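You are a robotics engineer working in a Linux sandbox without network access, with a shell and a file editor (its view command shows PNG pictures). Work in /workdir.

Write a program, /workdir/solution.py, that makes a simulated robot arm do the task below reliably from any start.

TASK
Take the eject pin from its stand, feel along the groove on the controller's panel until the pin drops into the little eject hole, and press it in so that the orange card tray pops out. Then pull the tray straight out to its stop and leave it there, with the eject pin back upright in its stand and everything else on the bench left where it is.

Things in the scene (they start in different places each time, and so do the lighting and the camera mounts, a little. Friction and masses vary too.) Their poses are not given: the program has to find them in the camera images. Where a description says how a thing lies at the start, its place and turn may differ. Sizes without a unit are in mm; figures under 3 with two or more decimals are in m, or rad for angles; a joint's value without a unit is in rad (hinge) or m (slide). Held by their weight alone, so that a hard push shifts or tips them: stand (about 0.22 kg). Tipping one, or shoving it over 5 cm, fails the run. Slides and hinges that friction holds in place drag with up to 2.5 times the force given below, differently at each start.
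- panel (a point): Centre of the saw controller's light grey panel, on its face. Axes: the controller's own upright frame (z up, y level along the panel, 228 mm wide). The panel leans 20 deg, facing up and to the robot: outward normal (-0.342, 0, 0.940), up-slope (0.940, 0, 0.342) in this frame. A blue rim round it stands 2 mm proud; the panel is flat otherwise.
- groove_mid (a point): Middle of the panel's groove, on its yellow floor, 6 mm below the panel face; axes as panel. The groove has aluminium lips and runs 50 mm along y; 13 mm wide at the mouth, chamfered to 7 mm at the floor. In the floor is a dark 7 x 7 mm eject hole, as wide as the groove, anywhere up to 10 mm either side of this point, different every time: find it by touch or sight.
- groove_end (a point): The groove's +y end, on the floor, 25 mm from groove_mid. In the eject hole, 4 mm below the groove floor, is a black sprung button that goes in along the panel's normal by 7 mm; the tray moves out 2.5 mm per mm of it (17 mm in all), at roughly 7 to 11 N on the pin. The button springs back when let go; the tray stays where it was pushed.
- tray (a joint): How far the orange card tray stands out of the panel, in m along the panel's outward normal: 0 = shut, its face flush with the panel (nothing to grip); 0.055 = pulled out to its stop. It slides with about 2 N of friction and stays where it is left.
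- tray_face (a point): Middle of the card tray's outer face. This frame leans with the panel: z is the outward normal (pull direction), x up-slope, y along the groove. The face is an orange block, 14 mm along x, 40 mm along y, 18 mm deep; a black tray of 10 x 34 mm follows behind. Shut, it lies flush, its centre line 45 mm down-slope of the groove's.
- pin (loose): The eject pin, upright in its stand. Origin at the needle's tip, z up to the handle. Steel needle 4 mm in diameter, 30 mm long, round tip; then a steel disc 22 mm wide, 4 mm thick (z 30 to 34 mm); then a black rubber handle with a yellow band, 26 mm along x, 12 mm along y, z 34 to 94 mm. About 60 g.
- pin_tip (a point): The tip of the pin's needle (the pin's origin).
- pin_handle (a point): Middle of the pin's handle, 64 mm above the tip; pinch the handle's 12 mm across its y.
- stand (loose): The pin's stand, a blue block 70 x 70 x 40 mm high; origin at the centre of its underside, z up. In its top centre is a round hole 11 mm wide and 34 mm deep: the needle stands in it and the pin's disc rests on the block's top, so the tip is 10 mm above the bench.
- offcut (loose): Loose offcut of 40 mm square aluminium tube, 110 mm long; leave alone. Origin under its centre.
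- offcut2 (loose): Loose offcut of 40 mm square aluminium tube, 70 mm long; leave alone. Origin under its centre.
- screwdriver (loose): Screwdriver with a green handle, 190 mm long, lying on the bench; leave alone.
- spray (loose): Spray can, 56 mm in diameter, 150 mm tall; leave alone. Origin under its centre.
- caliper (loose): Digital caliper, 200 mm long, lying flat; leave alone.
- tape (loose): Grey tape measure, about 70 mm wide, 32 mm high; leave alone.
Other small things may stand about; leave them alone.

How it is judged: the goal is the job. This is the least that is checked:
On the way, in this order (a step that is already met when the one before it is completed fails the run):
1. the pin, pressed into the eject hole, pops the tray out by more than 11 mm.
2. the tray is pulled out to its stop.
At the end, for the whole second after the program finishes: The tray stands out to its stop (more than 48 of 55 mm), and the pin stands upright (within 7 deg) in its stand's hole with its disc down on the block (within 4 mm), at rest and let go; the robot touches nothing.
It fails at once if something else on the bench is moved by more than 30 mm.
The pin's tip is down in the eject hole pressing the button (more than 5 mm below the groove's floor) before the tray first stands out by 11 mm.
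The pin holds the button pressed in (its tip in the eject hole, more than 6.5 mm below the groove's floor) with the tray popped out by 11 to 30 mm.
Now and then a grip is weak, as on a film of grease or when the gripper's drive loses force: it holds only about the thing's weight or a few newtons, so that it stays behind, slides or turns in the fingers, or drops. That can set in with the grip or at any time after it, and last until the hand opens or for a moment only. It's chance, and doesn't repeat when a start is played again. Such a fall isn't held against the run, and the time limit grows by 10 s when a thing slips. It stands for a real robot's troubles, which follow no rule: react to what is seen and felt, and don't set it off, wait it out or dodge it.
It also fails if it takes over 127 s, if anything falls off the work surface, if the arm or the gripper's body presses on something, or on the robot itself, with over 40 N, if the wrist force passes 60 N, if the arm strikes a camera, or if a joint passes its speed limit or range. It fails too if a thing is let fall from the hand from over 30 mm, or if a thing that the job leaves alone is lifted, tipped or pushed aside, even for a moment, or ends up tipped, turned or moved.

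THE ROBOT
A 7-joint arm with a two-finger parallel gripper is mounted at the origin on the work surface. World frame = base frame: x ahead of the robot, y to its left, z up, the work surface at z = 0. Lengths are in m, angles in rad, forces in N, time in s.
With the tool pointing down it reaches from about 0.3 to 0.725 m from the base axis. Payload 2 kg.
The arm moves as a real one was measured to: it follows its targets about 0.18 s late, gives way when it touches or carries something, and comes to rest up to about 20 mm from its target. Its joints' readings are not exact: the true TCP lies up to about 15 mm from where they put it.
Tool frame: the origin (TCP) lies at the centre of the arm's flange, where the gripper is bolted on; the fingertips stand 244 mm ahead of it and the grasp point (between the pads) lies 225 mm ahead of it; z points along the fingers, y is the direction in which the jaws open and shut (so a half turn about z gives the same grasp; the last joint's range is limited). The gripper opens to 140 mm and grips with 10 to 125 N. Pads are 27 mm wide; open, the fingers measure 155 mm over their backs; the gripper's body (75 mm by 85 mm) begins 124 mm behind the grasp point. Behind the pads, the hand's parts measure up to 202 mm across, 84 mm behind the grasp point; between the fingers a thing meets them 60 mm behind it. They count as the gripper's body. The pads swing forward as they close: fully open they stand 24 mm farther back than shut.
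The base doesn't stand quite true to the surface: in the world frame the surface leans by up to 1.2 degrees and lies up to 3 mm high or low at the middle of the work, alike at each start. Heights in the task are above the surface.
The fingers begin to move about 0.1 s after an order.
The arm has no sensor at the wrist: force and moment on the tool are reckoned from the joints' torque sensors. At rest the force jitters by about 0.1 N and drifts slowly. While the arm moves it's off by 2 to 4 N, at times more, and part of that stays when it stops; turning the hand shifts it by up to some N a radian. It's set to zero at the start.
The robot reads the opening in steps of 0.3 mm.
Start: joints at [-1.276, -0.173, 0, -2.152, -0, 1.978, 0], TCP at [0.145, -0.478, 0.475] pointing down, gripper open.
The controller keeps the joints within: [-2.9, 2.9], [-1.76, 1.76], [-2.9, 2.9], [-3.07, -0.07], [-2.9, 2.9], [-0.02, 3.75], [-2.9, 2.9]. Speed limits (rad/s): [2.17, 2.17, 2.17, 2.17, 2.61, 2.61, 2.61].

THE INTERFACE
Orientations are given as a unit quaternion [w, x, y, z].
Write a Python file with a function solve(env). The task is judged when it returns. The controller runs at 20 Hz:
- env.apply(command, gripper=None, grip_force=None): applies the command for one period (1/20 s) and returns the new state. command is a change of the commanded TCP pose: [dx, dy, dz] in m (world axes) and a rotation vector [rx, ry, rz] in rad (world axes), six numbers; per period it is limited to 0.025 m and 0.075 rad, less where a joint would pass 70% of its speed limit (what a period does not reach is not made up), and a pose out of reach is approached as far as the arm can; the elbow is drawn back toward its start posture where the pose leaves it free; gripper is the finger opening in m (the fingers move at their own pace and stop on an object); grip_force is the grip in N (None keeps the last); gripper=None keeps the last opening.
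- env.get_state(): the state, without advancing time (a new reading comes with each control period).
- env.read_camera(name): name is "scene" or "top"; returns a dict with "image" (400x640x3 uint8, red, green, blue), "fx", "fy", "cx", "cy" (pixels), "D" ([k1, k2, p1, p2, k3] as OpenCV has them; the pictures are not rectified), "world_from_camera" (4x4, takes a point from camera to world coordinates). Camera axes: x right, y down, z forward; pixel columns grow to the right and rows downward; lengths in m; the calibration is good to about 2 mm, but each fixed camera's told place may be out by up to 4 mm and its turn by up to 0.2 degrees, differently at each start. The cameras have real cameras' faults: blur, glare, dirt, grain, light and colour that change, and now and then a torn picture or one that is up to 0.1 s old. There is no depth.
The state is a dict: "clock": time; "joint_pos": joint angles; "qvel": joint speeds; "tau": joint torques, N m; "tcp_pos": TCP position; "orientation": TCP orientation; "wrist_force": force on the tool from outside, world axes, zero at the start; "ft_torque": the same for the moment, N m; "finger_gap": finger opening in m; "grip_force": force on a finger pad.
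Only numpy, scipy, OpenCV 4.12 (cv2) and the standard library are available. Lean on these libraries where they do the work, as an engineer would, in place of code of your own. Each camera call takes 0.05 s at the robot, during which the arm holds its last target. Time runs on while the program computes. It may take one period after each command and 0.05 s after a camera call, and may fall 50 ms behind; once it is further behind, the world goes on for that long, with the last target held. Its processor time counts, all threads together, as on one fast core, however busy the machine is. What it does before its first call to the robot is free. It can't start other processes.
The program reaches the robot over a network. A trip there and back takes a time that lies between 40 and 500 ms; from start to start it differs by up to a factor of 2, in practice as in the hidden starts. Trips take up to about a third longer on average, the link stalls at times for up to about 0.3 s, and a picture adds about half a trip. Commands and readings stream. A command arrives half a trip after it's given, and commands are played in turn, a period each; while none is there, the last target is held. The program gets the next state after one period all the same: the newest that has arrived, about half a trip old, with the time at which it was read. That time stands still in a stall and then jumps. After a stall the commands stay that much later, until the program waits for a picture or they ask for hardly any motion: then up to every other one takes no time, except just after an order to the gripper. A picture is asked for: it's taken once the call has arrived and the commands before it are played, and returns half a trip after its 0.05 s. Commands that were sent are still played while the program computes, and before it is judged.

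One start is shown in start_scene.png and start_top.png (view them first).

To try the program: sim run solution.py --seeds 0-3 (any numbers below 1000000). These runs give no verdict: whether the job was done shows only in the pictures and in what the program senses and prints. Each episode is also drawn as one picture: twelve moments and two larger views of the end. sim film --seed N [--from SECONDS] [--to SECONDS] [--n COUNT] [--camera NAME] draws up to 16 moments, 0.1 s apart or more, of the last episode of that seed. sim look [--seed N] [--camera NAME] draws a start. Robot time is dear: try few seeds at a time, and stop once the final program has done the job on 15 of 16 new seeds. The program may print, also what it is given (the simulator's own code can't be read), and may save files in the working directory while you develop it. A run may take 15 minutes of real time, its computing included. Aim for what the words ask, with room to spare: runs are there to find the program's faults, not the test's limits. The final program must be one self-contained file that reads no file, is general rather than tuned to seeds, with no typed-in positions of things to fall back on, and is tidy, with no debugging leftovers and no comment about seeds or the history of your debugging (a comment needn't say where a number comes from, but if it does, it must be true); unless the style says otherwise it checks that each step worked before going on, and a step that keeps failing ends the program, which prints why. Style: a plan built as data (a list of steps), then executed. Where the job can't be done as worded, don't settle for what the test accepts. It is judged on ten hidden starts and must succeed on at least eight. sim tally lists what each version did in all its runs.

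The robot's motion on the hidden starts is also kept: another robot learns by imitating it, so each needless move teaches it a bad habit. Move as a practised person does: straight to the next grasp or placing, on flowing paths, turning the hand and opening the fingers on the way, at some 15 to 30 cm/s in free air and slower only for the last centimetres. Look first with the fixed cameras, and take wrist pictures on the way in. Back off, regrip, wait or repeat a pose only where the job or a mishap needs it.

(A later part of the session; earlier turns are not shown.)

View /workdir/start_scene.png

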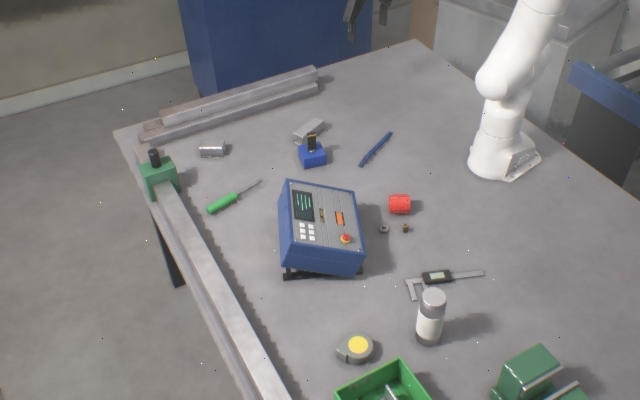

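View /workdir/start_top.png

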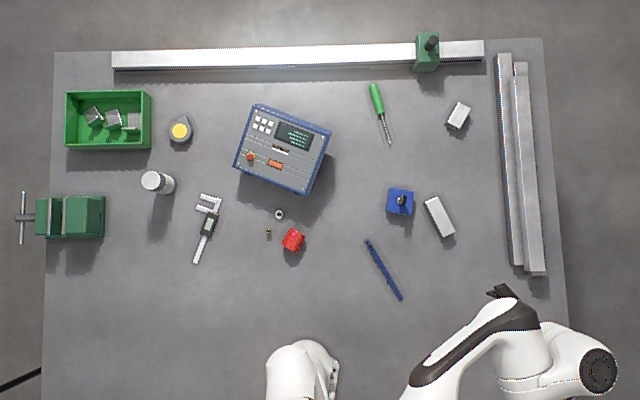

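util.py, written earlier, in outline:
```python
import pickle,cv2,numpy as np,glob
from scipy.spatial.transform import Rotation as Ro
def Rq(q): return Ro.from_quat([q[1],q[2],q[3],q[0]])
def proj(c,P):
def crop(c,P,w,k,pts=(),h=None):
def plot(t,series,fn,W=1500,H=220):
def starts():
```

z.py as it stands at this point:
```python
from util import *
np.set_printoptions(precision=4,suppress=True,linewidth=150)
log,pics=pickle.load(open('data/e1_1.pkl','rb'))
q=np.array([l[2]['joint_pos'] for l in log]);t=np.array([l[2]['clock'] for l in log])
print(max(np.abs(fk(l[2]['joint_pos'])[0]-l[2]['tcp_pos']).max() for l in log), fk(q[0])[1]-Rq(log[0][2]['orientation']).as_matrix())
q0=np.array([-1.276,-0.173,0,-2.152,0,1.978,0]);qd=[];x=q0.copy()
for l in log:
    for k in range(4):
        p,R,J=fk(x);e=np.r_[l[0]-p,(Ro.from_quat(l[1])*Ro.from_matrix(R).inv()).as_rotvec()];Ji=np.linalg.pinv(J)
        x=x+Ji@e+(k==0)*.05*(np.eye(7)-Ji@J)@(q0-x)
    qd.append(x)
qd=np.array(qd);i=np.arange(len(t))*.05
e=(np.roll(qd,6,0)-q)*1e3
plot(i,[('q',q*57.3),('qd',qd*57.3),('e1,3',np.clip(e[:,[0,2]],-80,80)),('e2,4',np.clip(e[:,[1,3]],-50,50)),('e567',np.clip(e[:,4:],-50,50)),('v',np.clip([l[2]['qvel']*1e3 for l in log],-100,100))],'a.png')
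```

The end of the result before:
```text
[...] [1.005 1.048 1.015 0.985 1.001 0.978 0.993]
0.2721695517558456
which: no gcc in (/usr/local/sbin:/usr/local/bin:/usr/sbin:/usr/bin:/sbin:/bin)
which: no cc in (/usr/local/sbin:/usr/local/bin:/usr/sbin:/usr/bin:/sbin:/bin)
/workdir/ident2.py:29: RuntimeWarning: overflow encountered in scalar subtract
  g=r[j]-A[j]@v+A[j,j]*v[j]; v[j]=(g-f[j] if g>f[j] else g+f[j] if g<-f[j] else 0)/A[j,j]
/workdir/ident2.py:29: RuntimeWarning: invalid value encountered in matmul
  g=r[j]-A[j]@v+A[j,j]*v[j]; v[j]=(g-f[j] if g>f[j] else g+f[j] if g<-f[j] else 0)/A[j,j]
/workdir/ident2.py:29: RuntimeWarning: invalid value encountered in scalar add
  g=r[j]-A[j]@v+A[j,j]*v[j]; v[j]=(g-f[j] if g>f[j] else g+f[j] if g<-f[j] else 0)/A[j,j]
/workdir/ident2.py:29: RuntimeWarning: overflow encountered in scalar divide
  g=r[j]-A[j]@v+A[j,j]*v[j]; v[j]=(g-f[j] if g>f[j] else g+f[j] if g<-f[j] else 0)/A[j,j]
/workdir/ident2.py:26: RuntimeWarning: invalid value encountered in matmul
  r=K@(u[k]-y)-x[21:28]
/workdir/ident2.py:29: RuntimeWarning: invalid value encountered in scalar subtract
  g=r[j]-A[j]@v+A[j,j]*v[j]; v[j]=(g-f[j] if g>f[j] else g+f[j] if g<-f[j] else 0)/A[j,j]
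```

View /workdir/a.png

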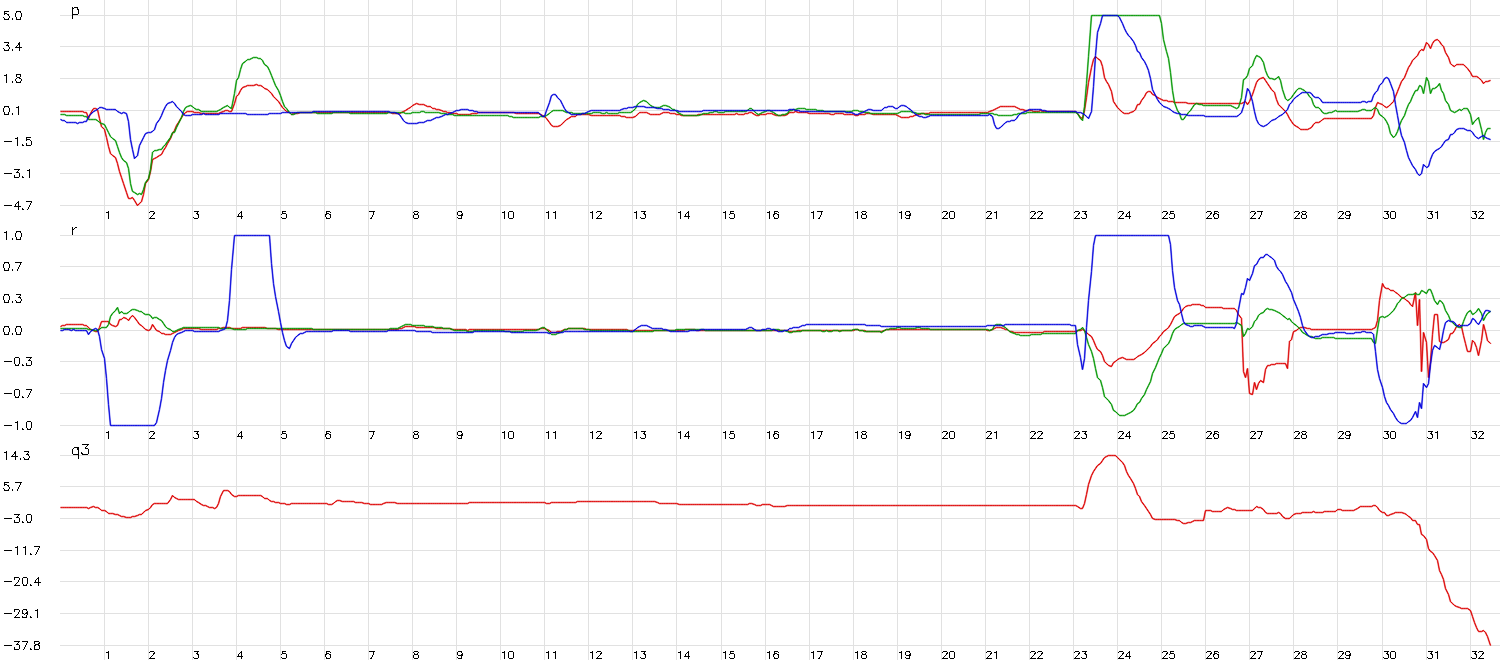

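```bash
cd /workdir; cat > z.py <<'E'
from util import *
from scipy.optimize import least_squares
np.set_printoptions(precision=3,suppress=True,linewidth=150)
def blob(c,lo,hi):
    im=cv2.GaussianBlur(c['image'],(0,0),.8); h=cv2.cvtColor(im,cv2.COLOR_RGB2HSV)
    m=cv2.inRange(h,lo,hi); n,l,st,ce=cv2.connectedComponentsWithStats(m); return [(int(s[4]),e) for s,e in zip(st[1:],ce[1:]) if s[4]>5]
def frame(x): return Ro.from_euler('ZY',[x[3],-np.radians(20)]).as_matrix()
ims=[]
for f,S,T in starts():
    u=[];v=[]
    for c in(S[0],T[0]):
        b=max(blob(c,(7,90,110),(20,255,255)),key=lambda b:b[0])[1]; u.append(b)
        r=blob(c,(0,90,90),(7,255,255))+blob(c,(170,90,90),(180,255,255)); r=[e for a,e in r if 15<np.linalg.norm(e-b)<40]; v.append(r[0] if r else b)
    tri=lambda u:least_squares(lambda p:np.r_[proj(S[0],p)-u[0],proj(T[0],p)-u[1]],[.6,0,.1])
    a,b=tri(u),tri(v); d=b.x-a.x; print(f,a.x,a.fun,d,np.linalg.norm(d),np.degrees(np.arctan2(-d[0],d[1])))
    R=frame([0,0,0,np.arctan2(-d[0],d[1])-.08])
    g=np.stack(np.meshgrid(np.arange(150,-150,-1),np.arange(170,-80,-1)),-1)*1e-3
    P=a.x+g[...,1:]*R[:,0]+g[...,:1]*R[:,1]
    ims.append(np.vstack([cv2.remap(c['image'][:,:,::-1],proj(c,P).astype('f'),None,cv2.INTER_CUBIC) for c in(S[0],T[0])]))
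cv2.imwrite('a.png',np.vstack([np.hstack(ims[:5]),np.hstack(ims[5:])]))
b=cv2.resize(np.hstack([ims[4][:250],ims[4][250:]]),None,fx=3,fy=3,interpolation=cv2.INTER_CUBIC); cv2.imwrite('b.png',b)
E
python3 z.py
```

View /workdir/a.png

View /workdir/b.png

```text
data/g0_881.pkl [0.633 0.069 0.121] [-1.33  -0.236 -0.816  1.276] [0.013 0.071 0.01 ] 0.07269423216462303 -10.587849050949037
data/g2_2643.pkl [0.657 0.05  0.116] [ 0.51   0.121  0.326 -0.503] [0.002 0.071 0.009] 0.07141092011781391 -1.4185083290189187
data/g3_2644.pkl [ 0.878 -0.145  0.289] [ 110.711   36.828   58.909 -107.245] [0.003 0.059 0.041] 0.07163327808938583 -3.1606810467589512
data/g4_2639.pkl [0.514 0.059 0.11 ] [-1.586 -0.197 -1.035  1.411] [0.005 0.073 0.01 ] 0.07375844678460562 -4.2472421306383525
data/g5_2640.pkl [ 0.552 -0.033  0.112] [ 0.124  0.02   0.078 -0.11 ] [-0.011  0.072  0.008] 0.07302185999037766 8.554770475618186
data/g6_3448.pkl [0.526 0.04  0.105] [-0.061 -0.007 -0.037  0.056] [-0.008  0.078  0.016] 0.07979824409309914 5.667422680506358
data/g7_3451.pkl [0.634 0.097 0.116] [-0.386 -0.061 -0.266  0.377] [0.003 0.072 0.007] 0.0720373295060534 -2.0746180051971397
data/g8_3457.pkl [0.64  0.034 0.113] [ 0.516  0.101  0.313 -0.512] [-0.022  0.064  0.009] 0.068298286284975 19.242273805752085
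data/g9_3454.pkl [0.436 0.088 0.683] [-45.456  -3.008 -22.982  29.912] [-0.003  0.031  0.008] 0.03187832999382501 5.366695511286292
Traceback (most recent call last):
  File "/workdir/z.py", line 12, in <module>
    b=max(blob(c,(7,90,110),(20,255,255)),key=lambda b:b[0])[1]; u.append(b)
      ~~~^^^^^^^^^^^^^^^^^^^^^^^^^^^^^^^^^^^^^^^^^^^^^^^^^^^
ValueError: max() iterable argument is empty
```

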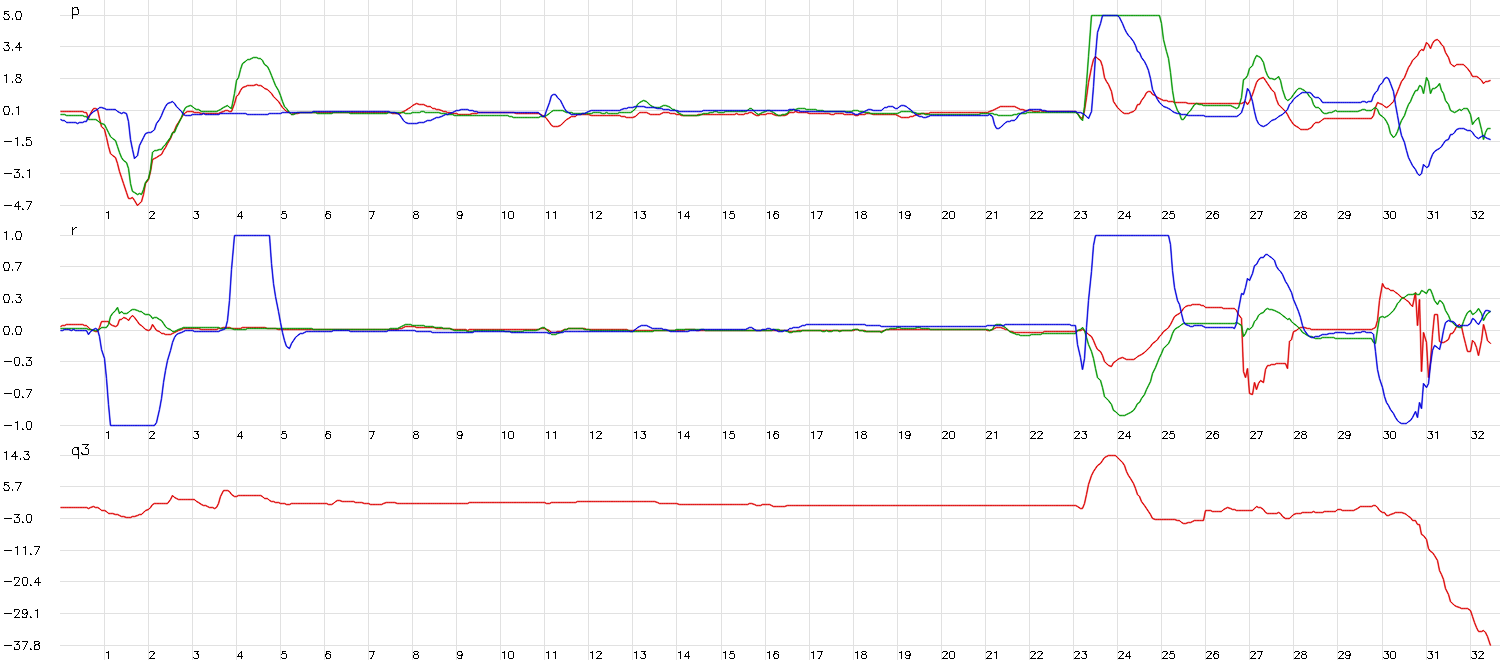

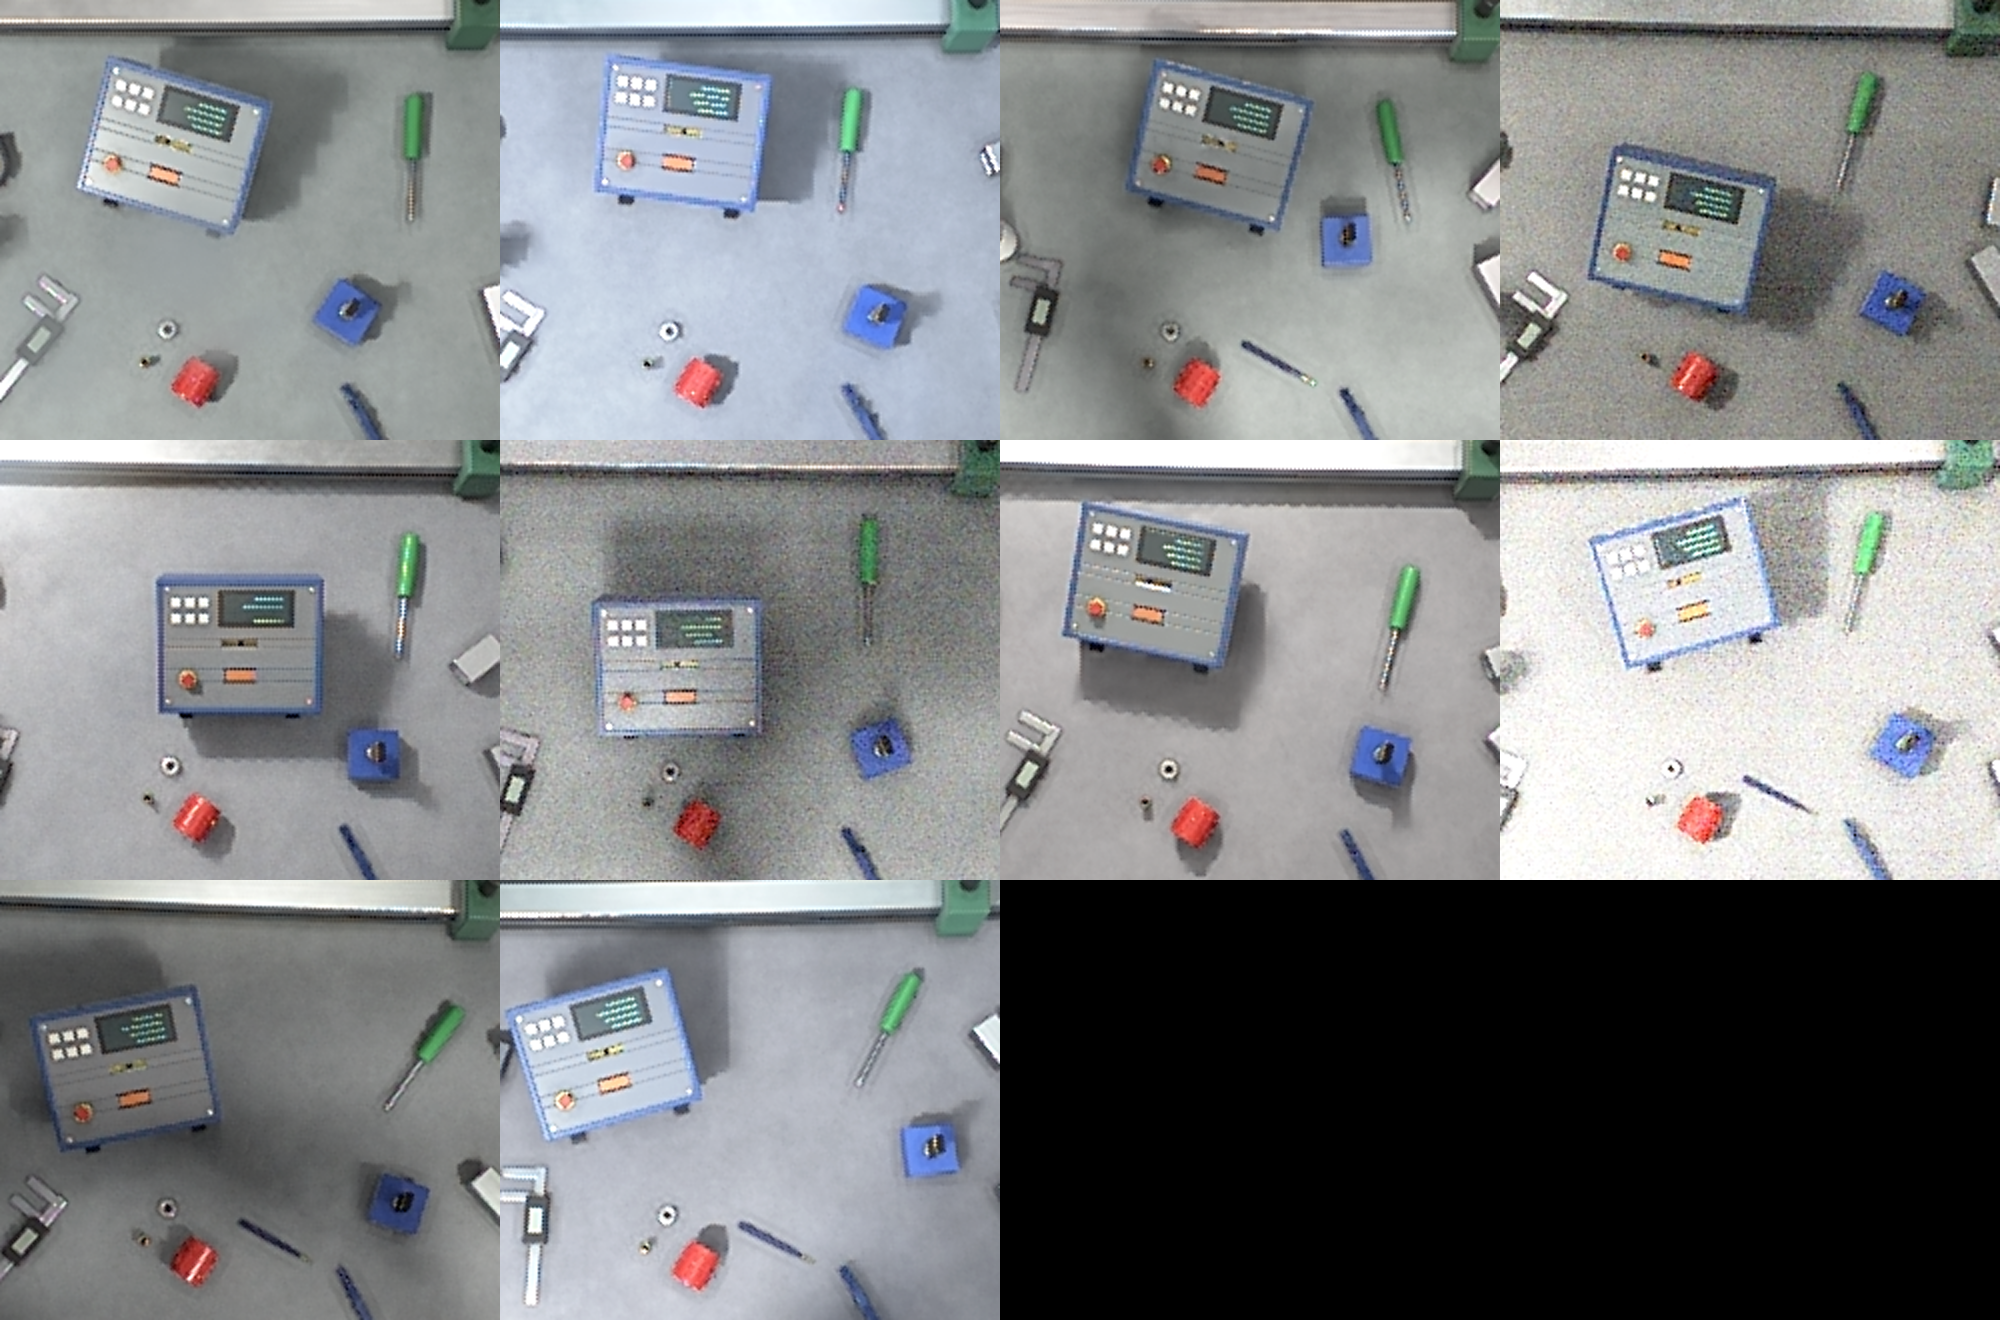

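```bash
cd /workdir; cat > z.py <<'E'
from util import *
f,S,T=starts()[4]
R=Ro.from_euler('ZY',[0.0,-np.radians(20)]).as_matrix()
g=np.stack(np.meshgrid(np.arange(150,-150,-1/3),np.arange(170,-80,-1/3)),-1)*1e-3
P=np.array([.552,-.033,.112])+g[...,1:]*R[:,0]+g[...,:1]*R[:,1]
cv2.imwrite('b.png',np.hstack([cv2.remap((c[0]['image']/2+c[1]['image']/2).astype('uint8')[:,:,::-1],proj(c[0],P).astype('f'),None,cv2.INTER_CUBIC) for c in(S,T)]))
E
python3 z.py
```

View /workdir/b.png

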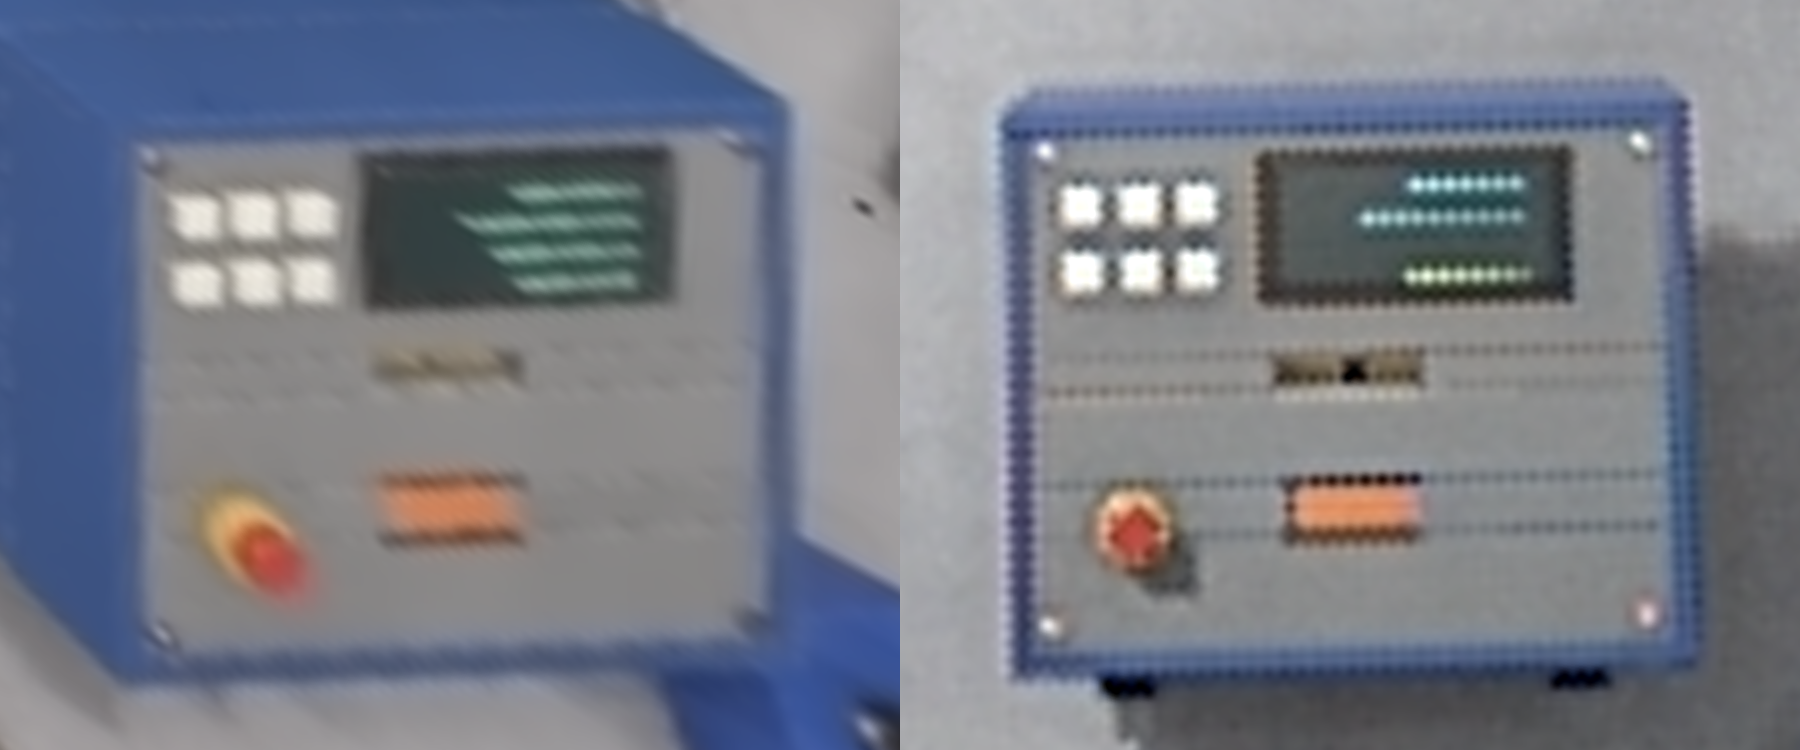

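```bash
cd /workdir; cat > vis.py <<'E'
import cv2
import numpy as np
from scipy.optimize import least_squares
from scipy.spatial.transform import Rotation
from scipy.special import expit

MM = 1e-3
X, Y, Z = np.eye(3)
LEAN = np.radians(20)


class Failure(Exception):
    """A step did not work; the message says why."""


def unit(v):
    return v / np.linalg.norm(v)


def turn(axes, angles):
    return Rotation.from_euler(axes, angles).as_matrix()


def box(x, y, z):
    """Corners of a box whose extents are given in mm."""
    return np.array([[a, b, c] for a in x for b in y for c in z]) * MM


def cylinder(x, y, radius, z):
    """Corners of an upright cylinder given in mm."""
    angles = np.arange(12) * np.pi / 6
    return np.array([[x + radius * np.cos(a), y + radius * np.sin(a), c] for a in angles for c in z]) * MM


def placed(parts, origin, axes):
    return [(paint, origin + corners @ axes.T) for paint, corners in parts]


# Models are lists of (paint, corners of a convex part), the foremost part first.
def panel_model(hole=None, g=np.zeros(14)):
    parts = [("red", cylinder(-49+g[0], 73+g[1], 10, (8, 16+g[2]))), ("collar", cylinder(-49+g[0], 73+g[1], 14, (0, 6))),
             ("orange", box((-52, -38), (-20, 20), (0,))), ("slot", box((-54, -36), (-21, 21), (0,))),
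             ("display", box((25+g[3], 75+g[4]), (-74+g[5], 31+g[6]), (1,)))]
    parts += [("key", box((u - 7+g[7], u + 7+g[7]), (v - 7+g[8], v + 7+g[8]), (0, 3))) for u in (35, 57) for v in (52, 71, 90)]
    if hole is not None:
        parts += [("hole", box((-3.5, 3.5), (hole / MM - 3.5, hole / MM + 3.5), (-6,)))]
    return parts + [("groove", box((-6, 6), (-25, 25), (-2,))), ("face", box((-91+g[9], 81+g[10]), (-104-g[11], 104+g[11]), (1,)))]


PANEL_OUTLINE = box((-98, 88), (-111, 111), (2,))
CONTROLLER = box((-103, 93), (-116, 116), (-90, 4))
STAND = [("top", box((-35, 35), (-35, 35), (0,))), ("side", box((-35, 35), (-35, 35), (-40, 0)))]
PIN = [("cap", box((-13, 13), (-6, 6), (94,))), ("handle", box((-13, 13), (-6, 6), (87, 94))), ("band", box((-13, 13), (-6, 6), (83, 87))),
       ("handle", box((-13, 13), (-6, 6), (34, 94))), ("disc", cylinder(0, 0, 11, (30, 34)))]


class View:
    """One picture with its calibration."""

    def __init__(self, shot):
        self.rgb = cv2.GaussianBlur(shot["image"].astype(np.float32), (0, 0), 0.7)
        self.matrix = np.array([[shot["fx"], 0, shot["cx"]], [0, shot["fy"], shot["cy"]], [0, 0, 1]])
        self.lens = np.asarray(shot["D"], float)
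        pose = np.asarray(shot["world_from_camera"], float)
        self.axes, self.eye = pose[:3, :3], pose[:3, 3]

    def project(self, points):
        local = (np.reshape(points, (-1, 3)) - self.eye) @ self.axes
        return cv2.projectPoints(local, np.zeros(3), np.zeros(3), self.matrix, self.lens)[0][:, 0]

    def on_level(self, pixels, height):
        """Where the rays through the pixels meet a level plane."""
        flat = cv2.undistortPoints(np.reshape(pixels, (-1, 1, 2)).astype(float), self.matrix, self.lens)[:, 0]
        rays = np.c_[flat, np.ones(len(flat))] @ self.axes.T
        return self.eye + rays * ((height - self.eye[2]) / rays[:, 2:])

    def across(self, point):
        """Two unit vectors (rows) square to the line of sight to a point."""
        sight = unit(point - self.eye)
        right = unit(np.cross(self.axes[:, 1], sight))
        return np.array([right, np.cross(sight, right)])

    def region(self, corners, margin=0):
        """Mask of the outline of a convex body, grown by a margin in pixels."""
        mask = np.zeros(self.rgb.shape[:2], np.uint8)
        hull = cv2.convexHull(np.round(self.project(corners)).astype(np.int32))
        cv2.fillConvexPoly(mask, hull, 1)
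        if margin:
            cv2.polylines(mask, [hull], True, 1, 2 * margin)
        return mask > 0


class Patch:
    """Part of a picture, to be explained by a model whose paints are left free."""

    def __init__(self, view, mask, backdrop=None, brightness=1.0):
        rows, cols = np.nonzero(mask)
        if len(rows) < 30:
            raise Failure("what is looked for is out of the camera's sight")
        self.view = view
        self.pixels = np.array([cols, rows, np.ones(len(rows))], np.float32)
        self.mix = np.array([[0.58 * brightness] * 3, [0.71, 0, -0.71], [-0.41, 0.82, -0.41]]).T
        self.seen = view.rgb[mask].astype(float)
        slope = (self.pixels[:2].T - self.pixels[:2].mean(1)) / 30
        self.ground = np.c_[np.ones(len(rows)), slope]
        if backdrop is not None:
            earlier = backdrop.rgb[mask] / 100
            self.ground = np.c_[self.ground, earlier, earlier.mean(1, keepdims=True) * slope]

    def misfit(self, parts, softness=0.55):
        """Draw the parts with soft edges, solve for the paints, and return what is left unexplained."""
        flat = self.view.project(np.vstack([corners for _, corners in parts])).astype(np.float32)
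        bare, shares, start = np.ones(len(self.seen), np.float32), {}, 0
        for paint, corners in parts:
            hull = cv2.convexHull(flat[start:start + len(corners)])[:, 0]
            start += len(corners)
            edges = np.roll(hull, -1, 0) - hull
            inward = edges[:, ::-1] * np.float32([-1, 1]) / (np.hypot(*edges.T)[:, None] + 1e-9)
            depth = (np.c_[inward, -(inward * hull).sum(1)] @ self.pixels).min(0)
            share = bare * expit(depth / softness)
            shares[paint] = shares.get(paint, 0) + share
            bare = bare - share
        design = np.column_stack([*shares.values(), bare[:, None] * self.ground])
        colours = np.linalg.solve(design.T @ design + 1e-3 * np.eye(design.shape[1]), design.T @ self.seen)
        self.paints = dict(zip(shares, colours))
        self.left = self.seen - design @ colours
        return (self.left @ self.mix).ravel()

    def cost(self, parts):
        return np.mean(np.hypot(self.misfit(parts), 8.0))

    def best(self, model, candidates):
        return min(candidates, key=lambda x: self.cost(model(x)))

    def fit(self, model, start, steps):
        """Refine the model's parameters; steps are changes that move it by about a pixel."""
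        start, steps = np.asarray(start, float), np.asarray(steps, float)
        residual = lambda u: np.r_[self.misfit(model(start + (u - 10) * steps)), 2 * (u - 10)]
        found = least_squares(residual, np.full(len(start), 10.0), diff_step=0.005, loss="soft_l1",
                              f_scale=10, ftol=1e-4, xtol=1e-3, max_nfev=12)
        result = start + (found.x - 10) * steps
        self.explained = 1 - np.var(self.misfit(model(result)).reshape(-1, 3), 0).sum() / np.var(self.seen @ self.mix, 0).sum()
        return result


def blue_rectangle(top, height, size):
    """Centre and yaw (within 45 degrees) of the blue outline that best fits a size at a height."""
    rgb = cv2.GaussianBlur(top.rgb, (0, 0), 0.8)
    rgb = rgb / np.median(rgb[100:300, 160:480].reshape(-1, 3), 0)
    blue = (rgb[..., 2] - rgb[..., 0]) / (rgb[..., 2] + rgb[..., 0] + 0.1)
    found = []
    for level in (0.07, 0.11, 0.17):
        mask = cv2.morphologyEx((blue > level).astype(np.uint8), cv2.MORPH_CLOSE, np.ones((3, 3), np.uint8))
        for contour in cv2.findContours(mask, cv2.RETR_EXTERNAL, cv2.CHAIN_APPROX_SIMPLE)[0]:
            if cv2.contourArea(cv2.convexHull(contour)) > 200:
                outline = top.on_level(contour, height)[:, :2].astype(np.float32)
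                centre, sides, angle = cv2.minAreaRect(outline)
                fill = cv2.contourArea(cv2.convexHull(outline)) / np.prod(sides)
                error = np.abs(np.log(np.sort(sides) / size)).sum() + 1 - fill
                found.append((error, centre, np.radians((angle + 45) % 90 - 45)))
    if not found or min(found)[0] > 0.5:
        raise Failure("no blue outline of %.0f x %.0f mm is in sight" % (size[0] / MM, size[1] / MM))
    _, centre, yaw = min(found)
    return np.r_[centre, height], yaw


def along_sight(view, point, height):
    """The point at another height that looks the same."""
    return view.eye + (point - view.eye) * (height - view.eye[2]) / (point[2] - view.eye[2])


def triangulate(scene, in_scene, top, in_top):
    """The point on the scene camera's line of sight that comes nearest to the top camera's."""
    rays = np.c_[in_scene - scene.eye, top.eye - in_top]
    return scene.eye + rays[:, 0] * np.linalg.lstsq(rays, top.eye - scene.eye, rcond=None)[0][0]


def panel_axes(yaw):
    return turn("ZY", [yaw, -LEAN])


def find_panel(scene, top):
    """Middle of the groove's mouth, the panel's axes, and the hole's place along the groove."""
    model = panel_model()
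    rough, yaw = blue_rectangle(top, 0.12, (0.185, 0.228))
    in_top = rough
    def in_plan(height):
        patch = Patch(top, top.region(along_sight(top, in_top, height) + PANEL_OUTLINE @ panel_axes(yaw).T))
        x = patch.fit(lambda x: placed(model, np.r_[x[:2], height], panel_axes(x[2])),
                      np.r_[along_sight(top, in_top, height)[:2], yaw], [3 * MM, 3 * MM, 0.03])
        return np.r_[x[:2], height], x[2], patch
    def side_patch(point):
        return Patch(scene, scene.region(point + PANEL_OUTLINE @ panel_axes(yaw).T))
    def unexplained(point):
        patch = side_patch(point)
        return np.var(patch.misfit(placed(model, point, panel_axes(yaw)), 1.0)) / np.var(patch.seen)
    in_top, yaw, _ = in_plan(rough[2])
    guess = min((along_sight(top, in_top, h) for h in np.arange(0.06, 0.22, 0.008)), key=unexplained)
    across, origin = scene.across(guess), guess
    for _ in range(2):
        side = side_patch(origin)
        shift = side.fit(lambda x: placed(model, origin + x @ across, panel_axes(yaw)), [0, 0], [3 * MM] * 2)
        origin = triangulate(scene, origin + shift @ across, top, in_top)
    in_top, yaw, plan = in_plan(origin[2])
    axes = panel_axes(yaw)
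    groove = Patch(top, top.region(in_top + box((-4, 4), (-19, 19), (-6,)) @ axes.T))
    hole = groove.best(lambda y: placed([("hole", box((-3.5, 3.5), (y / MM - 3.5, y / MM + 3.5), (-6,))), ("floor", box((-3.5, 3.5), (-30, 30), (-6,)))], in_top, axes), np.arange(-10, 10.1, 0.5) * MM)
    return origin, axes, hole, dict(yaw=yaw, in_top=in_top, ex=(side.explained, plan.explained), side=side, plan=plan)


def find_stand(scene, top, hidden):
    """Centre of the stand's top and the pin's yaw."""
    rough, yaw = blue_rectangle(top, 0.04, (0.072, 0.074))
    def model(centre, yaw, pin_yaw):
        return placed(PIN, centre - 30 * MM * Z, turn("z", pin_yaw)) + placed(STAND, centre, turn("z", yaw))
    def patch(view, centre, brightness):
        bounds = np.vstack([c for _, c in model(centre, yaw, yaw)])
        return Patch(view, view.region(bounds, 4) & ~view.region(hidden, 1), brightness=brightness)
    plan = patch(top, rough, 0.4)
    x = plan.fit(lambda x: model(np.r_[x[:2], rough[2]], x[2], x[2]), np.r_[rough[:2], yaw], [3 * MM, 3 * MM, 0.08])
    in_top, yaw = np.r_[x[:2], rough[2]], x[2]
    across = scene.across(in_top)
    side = patch(scene, in_top, 0.6)
    shifted = lambda x: model(in_top + x @ across, yaw, yaw)
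    grid = np.mgrid[-2:3, -2:3].reshape(2, -1).T * 5 * MM
    shift = side.best(shifted, grid)
    in_scene = in_top + shift @ across
    side = patch(scene, in_scene, 0.6)
    in_scene = in_top + side.fit(shifted, shift, [3 * MM] * 2) @ across
    pin_yaw = min(np.radians(np.arange(-90, 90, 6)), key=lambda a: plan.cost(model(in_top, yaw, a)) + side.cost(model(in_scene, yaw, a)))
    side.cost(model(in_scene, yaw, pin_yaw));plan.cost(model(in_top, yaw, pin_yaw))
    return triangulate(scene, in_scene, top, in_top), pin_yaw, dict(yaw=yaw, in_top=in_top, ex=(side.explained, plan.explained), side=side, plan=plan)
E
cat >> util.py <<'E'
def showpatch(p,size=90,k=2):
    c=p.pixels[:2].astype(int); o=np.round((c.min(1)+c.max(1))/2).astype(int)-size//2; out=[]
    for v in(p.seen,p.seen-p.left):
        im=np.zeros((size,size,3),np.uint8); u=np.clip(c-o[:,None],0,size-1); im[u[1],u[0]]=np.clip(v,0,255)[:,::-1]
        out.append(cv2.resize(im,None,fx=k,fy=k,interpolation=cv2.INTER_NEAREST))
    return np.vstack(out)
E
cat > tv.py <<'E'
from util import *
from vis import *
import time
np.set_printoptions(precision=1,suppress=True,linewidth=150)
A=[]
for f,S,T in starts():
  for k in range(min(2,len(S))):
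    t0=time.process_time()
    s,t=View(S[k]),View(T[k])
    o,ax,h,d=find_panel(s,t); t1=time.process_time()
    c,py,e=find_stand(s,t,o+CONTROLLER@ax.T)
    print(f[5:8],o*1e3,(d['in_top']-o)*1e3,'%.1f h %.1f'%(d['yaw']*57.3,h*1e3),np.array(d['ex'])*100,'|',c*1e3,(e['in_top']-c)*1e3,'%.1f %.1f'%(e['yaw']*57.3,py*57.3),np.array(e['ex'])*100,'%.2f %.2f'%(t1-t0,time.process_time()-t1))
    if k==0: A.append(np.vstack([showpatch(d['side']),showpatch(d['plan']),showpatch(e['side'],45,4),showpatch(e['plan'],45,4)]))
cv2.imwrite('a.png',np.hstack(A))
E
export OMP_NUM_THREADS=1 OPENBLAS_NUM_THREADS=1; python3 tv.py
```

View /workdir/a.png

```text
g0_ [670.3  58.1 136.1] [ 6.6 -3.9  0. ] -17.1 h 10.0 [83.6 77.4] | [ 447.8 -184.7   44.4] [ 5.  -3.6 -4.4] -34.0 -36.0 [86.4 84.9] 0.13 0.07
g0_ [670.2  58.  136.9] [ 6.5 -3.9  0. ] -17.1 h 10.0 [84.3 77.4] | [ 447.8 -184.7   43.5] [ 5.  -3.6 -3.5] -34.0 -36.0 [86.1 84.9] 0.13 0.06
g2_ [699.2  41.7 130.1] [-1.9  0.9  0. ] -8.4 h -1.0 [80.4 78.6] | [ 447.5 -233.3   39.6] [-5.   3.5  0.4] -24.1 -36.0 [86.4 84.1] 0.12 0.06
g2_ [699.1  41.7 130.1] [-1.8  0.9  0. ] -8.4 h -1.0 [81.3 78.6] | [ 447.3 -233.3   39.4] [-4.8  3.4  0.6] -24.1 -36.0 [86.8 84.1] 0.12 0.06
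g3_ [682.4  -4.1 126.3] [-0.4  0.   0. ] -15.2 h -1.0 [68.3 77.3] | [ 563.6 -192.4   33. ] [-4.3  2.7  7. ] 2.3 24.0 [93.8 84.6] 0.14 0.06
g3_ [682.4  -4.1 125.5] [-0.3 -0.1  0. ] -15.3 h -1.0 [68.9 74.5] | [ 563.6 -192.5   32.9] [-4.4  2.8  7.1] 2.3 30.0 [93.4 84.7] 0.13 0.06
g4_ [552.5  52.4 125.3] [ 6.9 -4.9  0. ] -12.0 h 5.5 [89.2 81.3] | [ 463.9 -257.6   27.5] [ 5.7 -2.7 12.5] -27.1 -24.0 [90.9 82.5] 0.12 0.07
g4_ [552.4  52.4 125.4] [ 6.9 -5.   0. ] -12.1 h 5.5 [89.2 81.9] | [ 464.1 -257.7   27.8] [ 5.5 -2.6 12.2] -26.3 -24.0 [90.8 83.1] 0.12 0.07
g5_ [594.1 -33.2 127.1] [ 0.6 -0.5  0. ] 0.6 h -0.5 [85.  75.3] | [ 452.  -231.3   33.3] [-0.1  0.7  6.7] -0.2 12.0 [93.6 70.1] 0.12 0.05
g5_ [594.1 -33.3 127.1] [ 0.6 -0.4  0. ] 0.5 h -0.5 [84.2 75.4] | [ 452.  -231.3   33.3] [-0.3  0.8  6.7] -0.0 12.0 [93.6 71. ] 0.11 0.06
g6_ [723.8 562.3  66.6] [2.9 5.7 0. ] -4.2 h 4.0 [33.  21.5] | [ 466.9 -242.3   31.3] [-5.1  4.1  8.7] 20.4 30.0 [90.1 83.2] 0.22 0.06
g6_ [570.5  47.2 125.3] [-3.1  0.9  0. ] 1.6 h 4.0 [67.1 67.8] | [ 466.9 -242.5   31. ] [-5.1  4.1  9. ] 20.7 36.0 [90.9 84.8] 0.16 0.06
g7_ [674.2  89.7 129.2] [ 2.3 -1.6  0. ] -10.7 h -5.0 [81.8 67.6] | [ 449.5 -235.8   37.6] [ 4.3 -2.8  2.4] -13.9 -18.0 [87.2 84.4] 0.13 0.06
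g7_ [674.2  89.7 129.3] [ 2.3 -1.6  0. ] -10.7 h -5.0 [81.8 67.6] | [ 449.5 -235.8   37.6] [ 4.3 -2.8  2.4] -13.9 -18.0 [87.2 84.3] 0.13 0.06
g8_ [682.1  41.9 128. ] [ 7.1 -4.2  0. ] 14.3 h 10.0 [82.6 79.9] | [ 453.5 -269.    34.3] [ 3.4 -1.7  5.7] -31.8 -30.0 [85.7 83.7] 0.12 0.06
g8_ [682.1  41.8 128. ] [ 7.2 -4.3  0. ] 14.3 h 10.0 [82.7 78.5] | [ 453.5 -268.9   34.4] [ 3.3 -1.7  5.6] -31.5 -30.0 [85.8 84.4] 0.12 0.06
g9_ [617.5 120.3 125.6] [-0.7  0.5  0. ] 12.7 h -1.0 [68.7 72.8] | [ 444.5 -270.3   35.2] [-2.4  2.3  4.8] -17.7 -24.0 [91.1 86.3] 0.13 0.06
g9_ [617.5 120.3 125.6] [-0.7  0.4  0. ] 12.6 h -1.0 [69.6 70.9] | [ 444.5 -270.3   35.2] [-2.4  2.3  4.8] -17.6 -24.0 [90.9 85.9] 0.14 0.06
 [650.1 147.9 128.7] [-4.7  3.   0. ] 14.2 h 0.0 [79.8 78.6] | [ 516.4 -314.7   33.1] [-6.2  4.9  6.9] 4.9 -6.0 [81.1 87.6] 0.13 0.07
```

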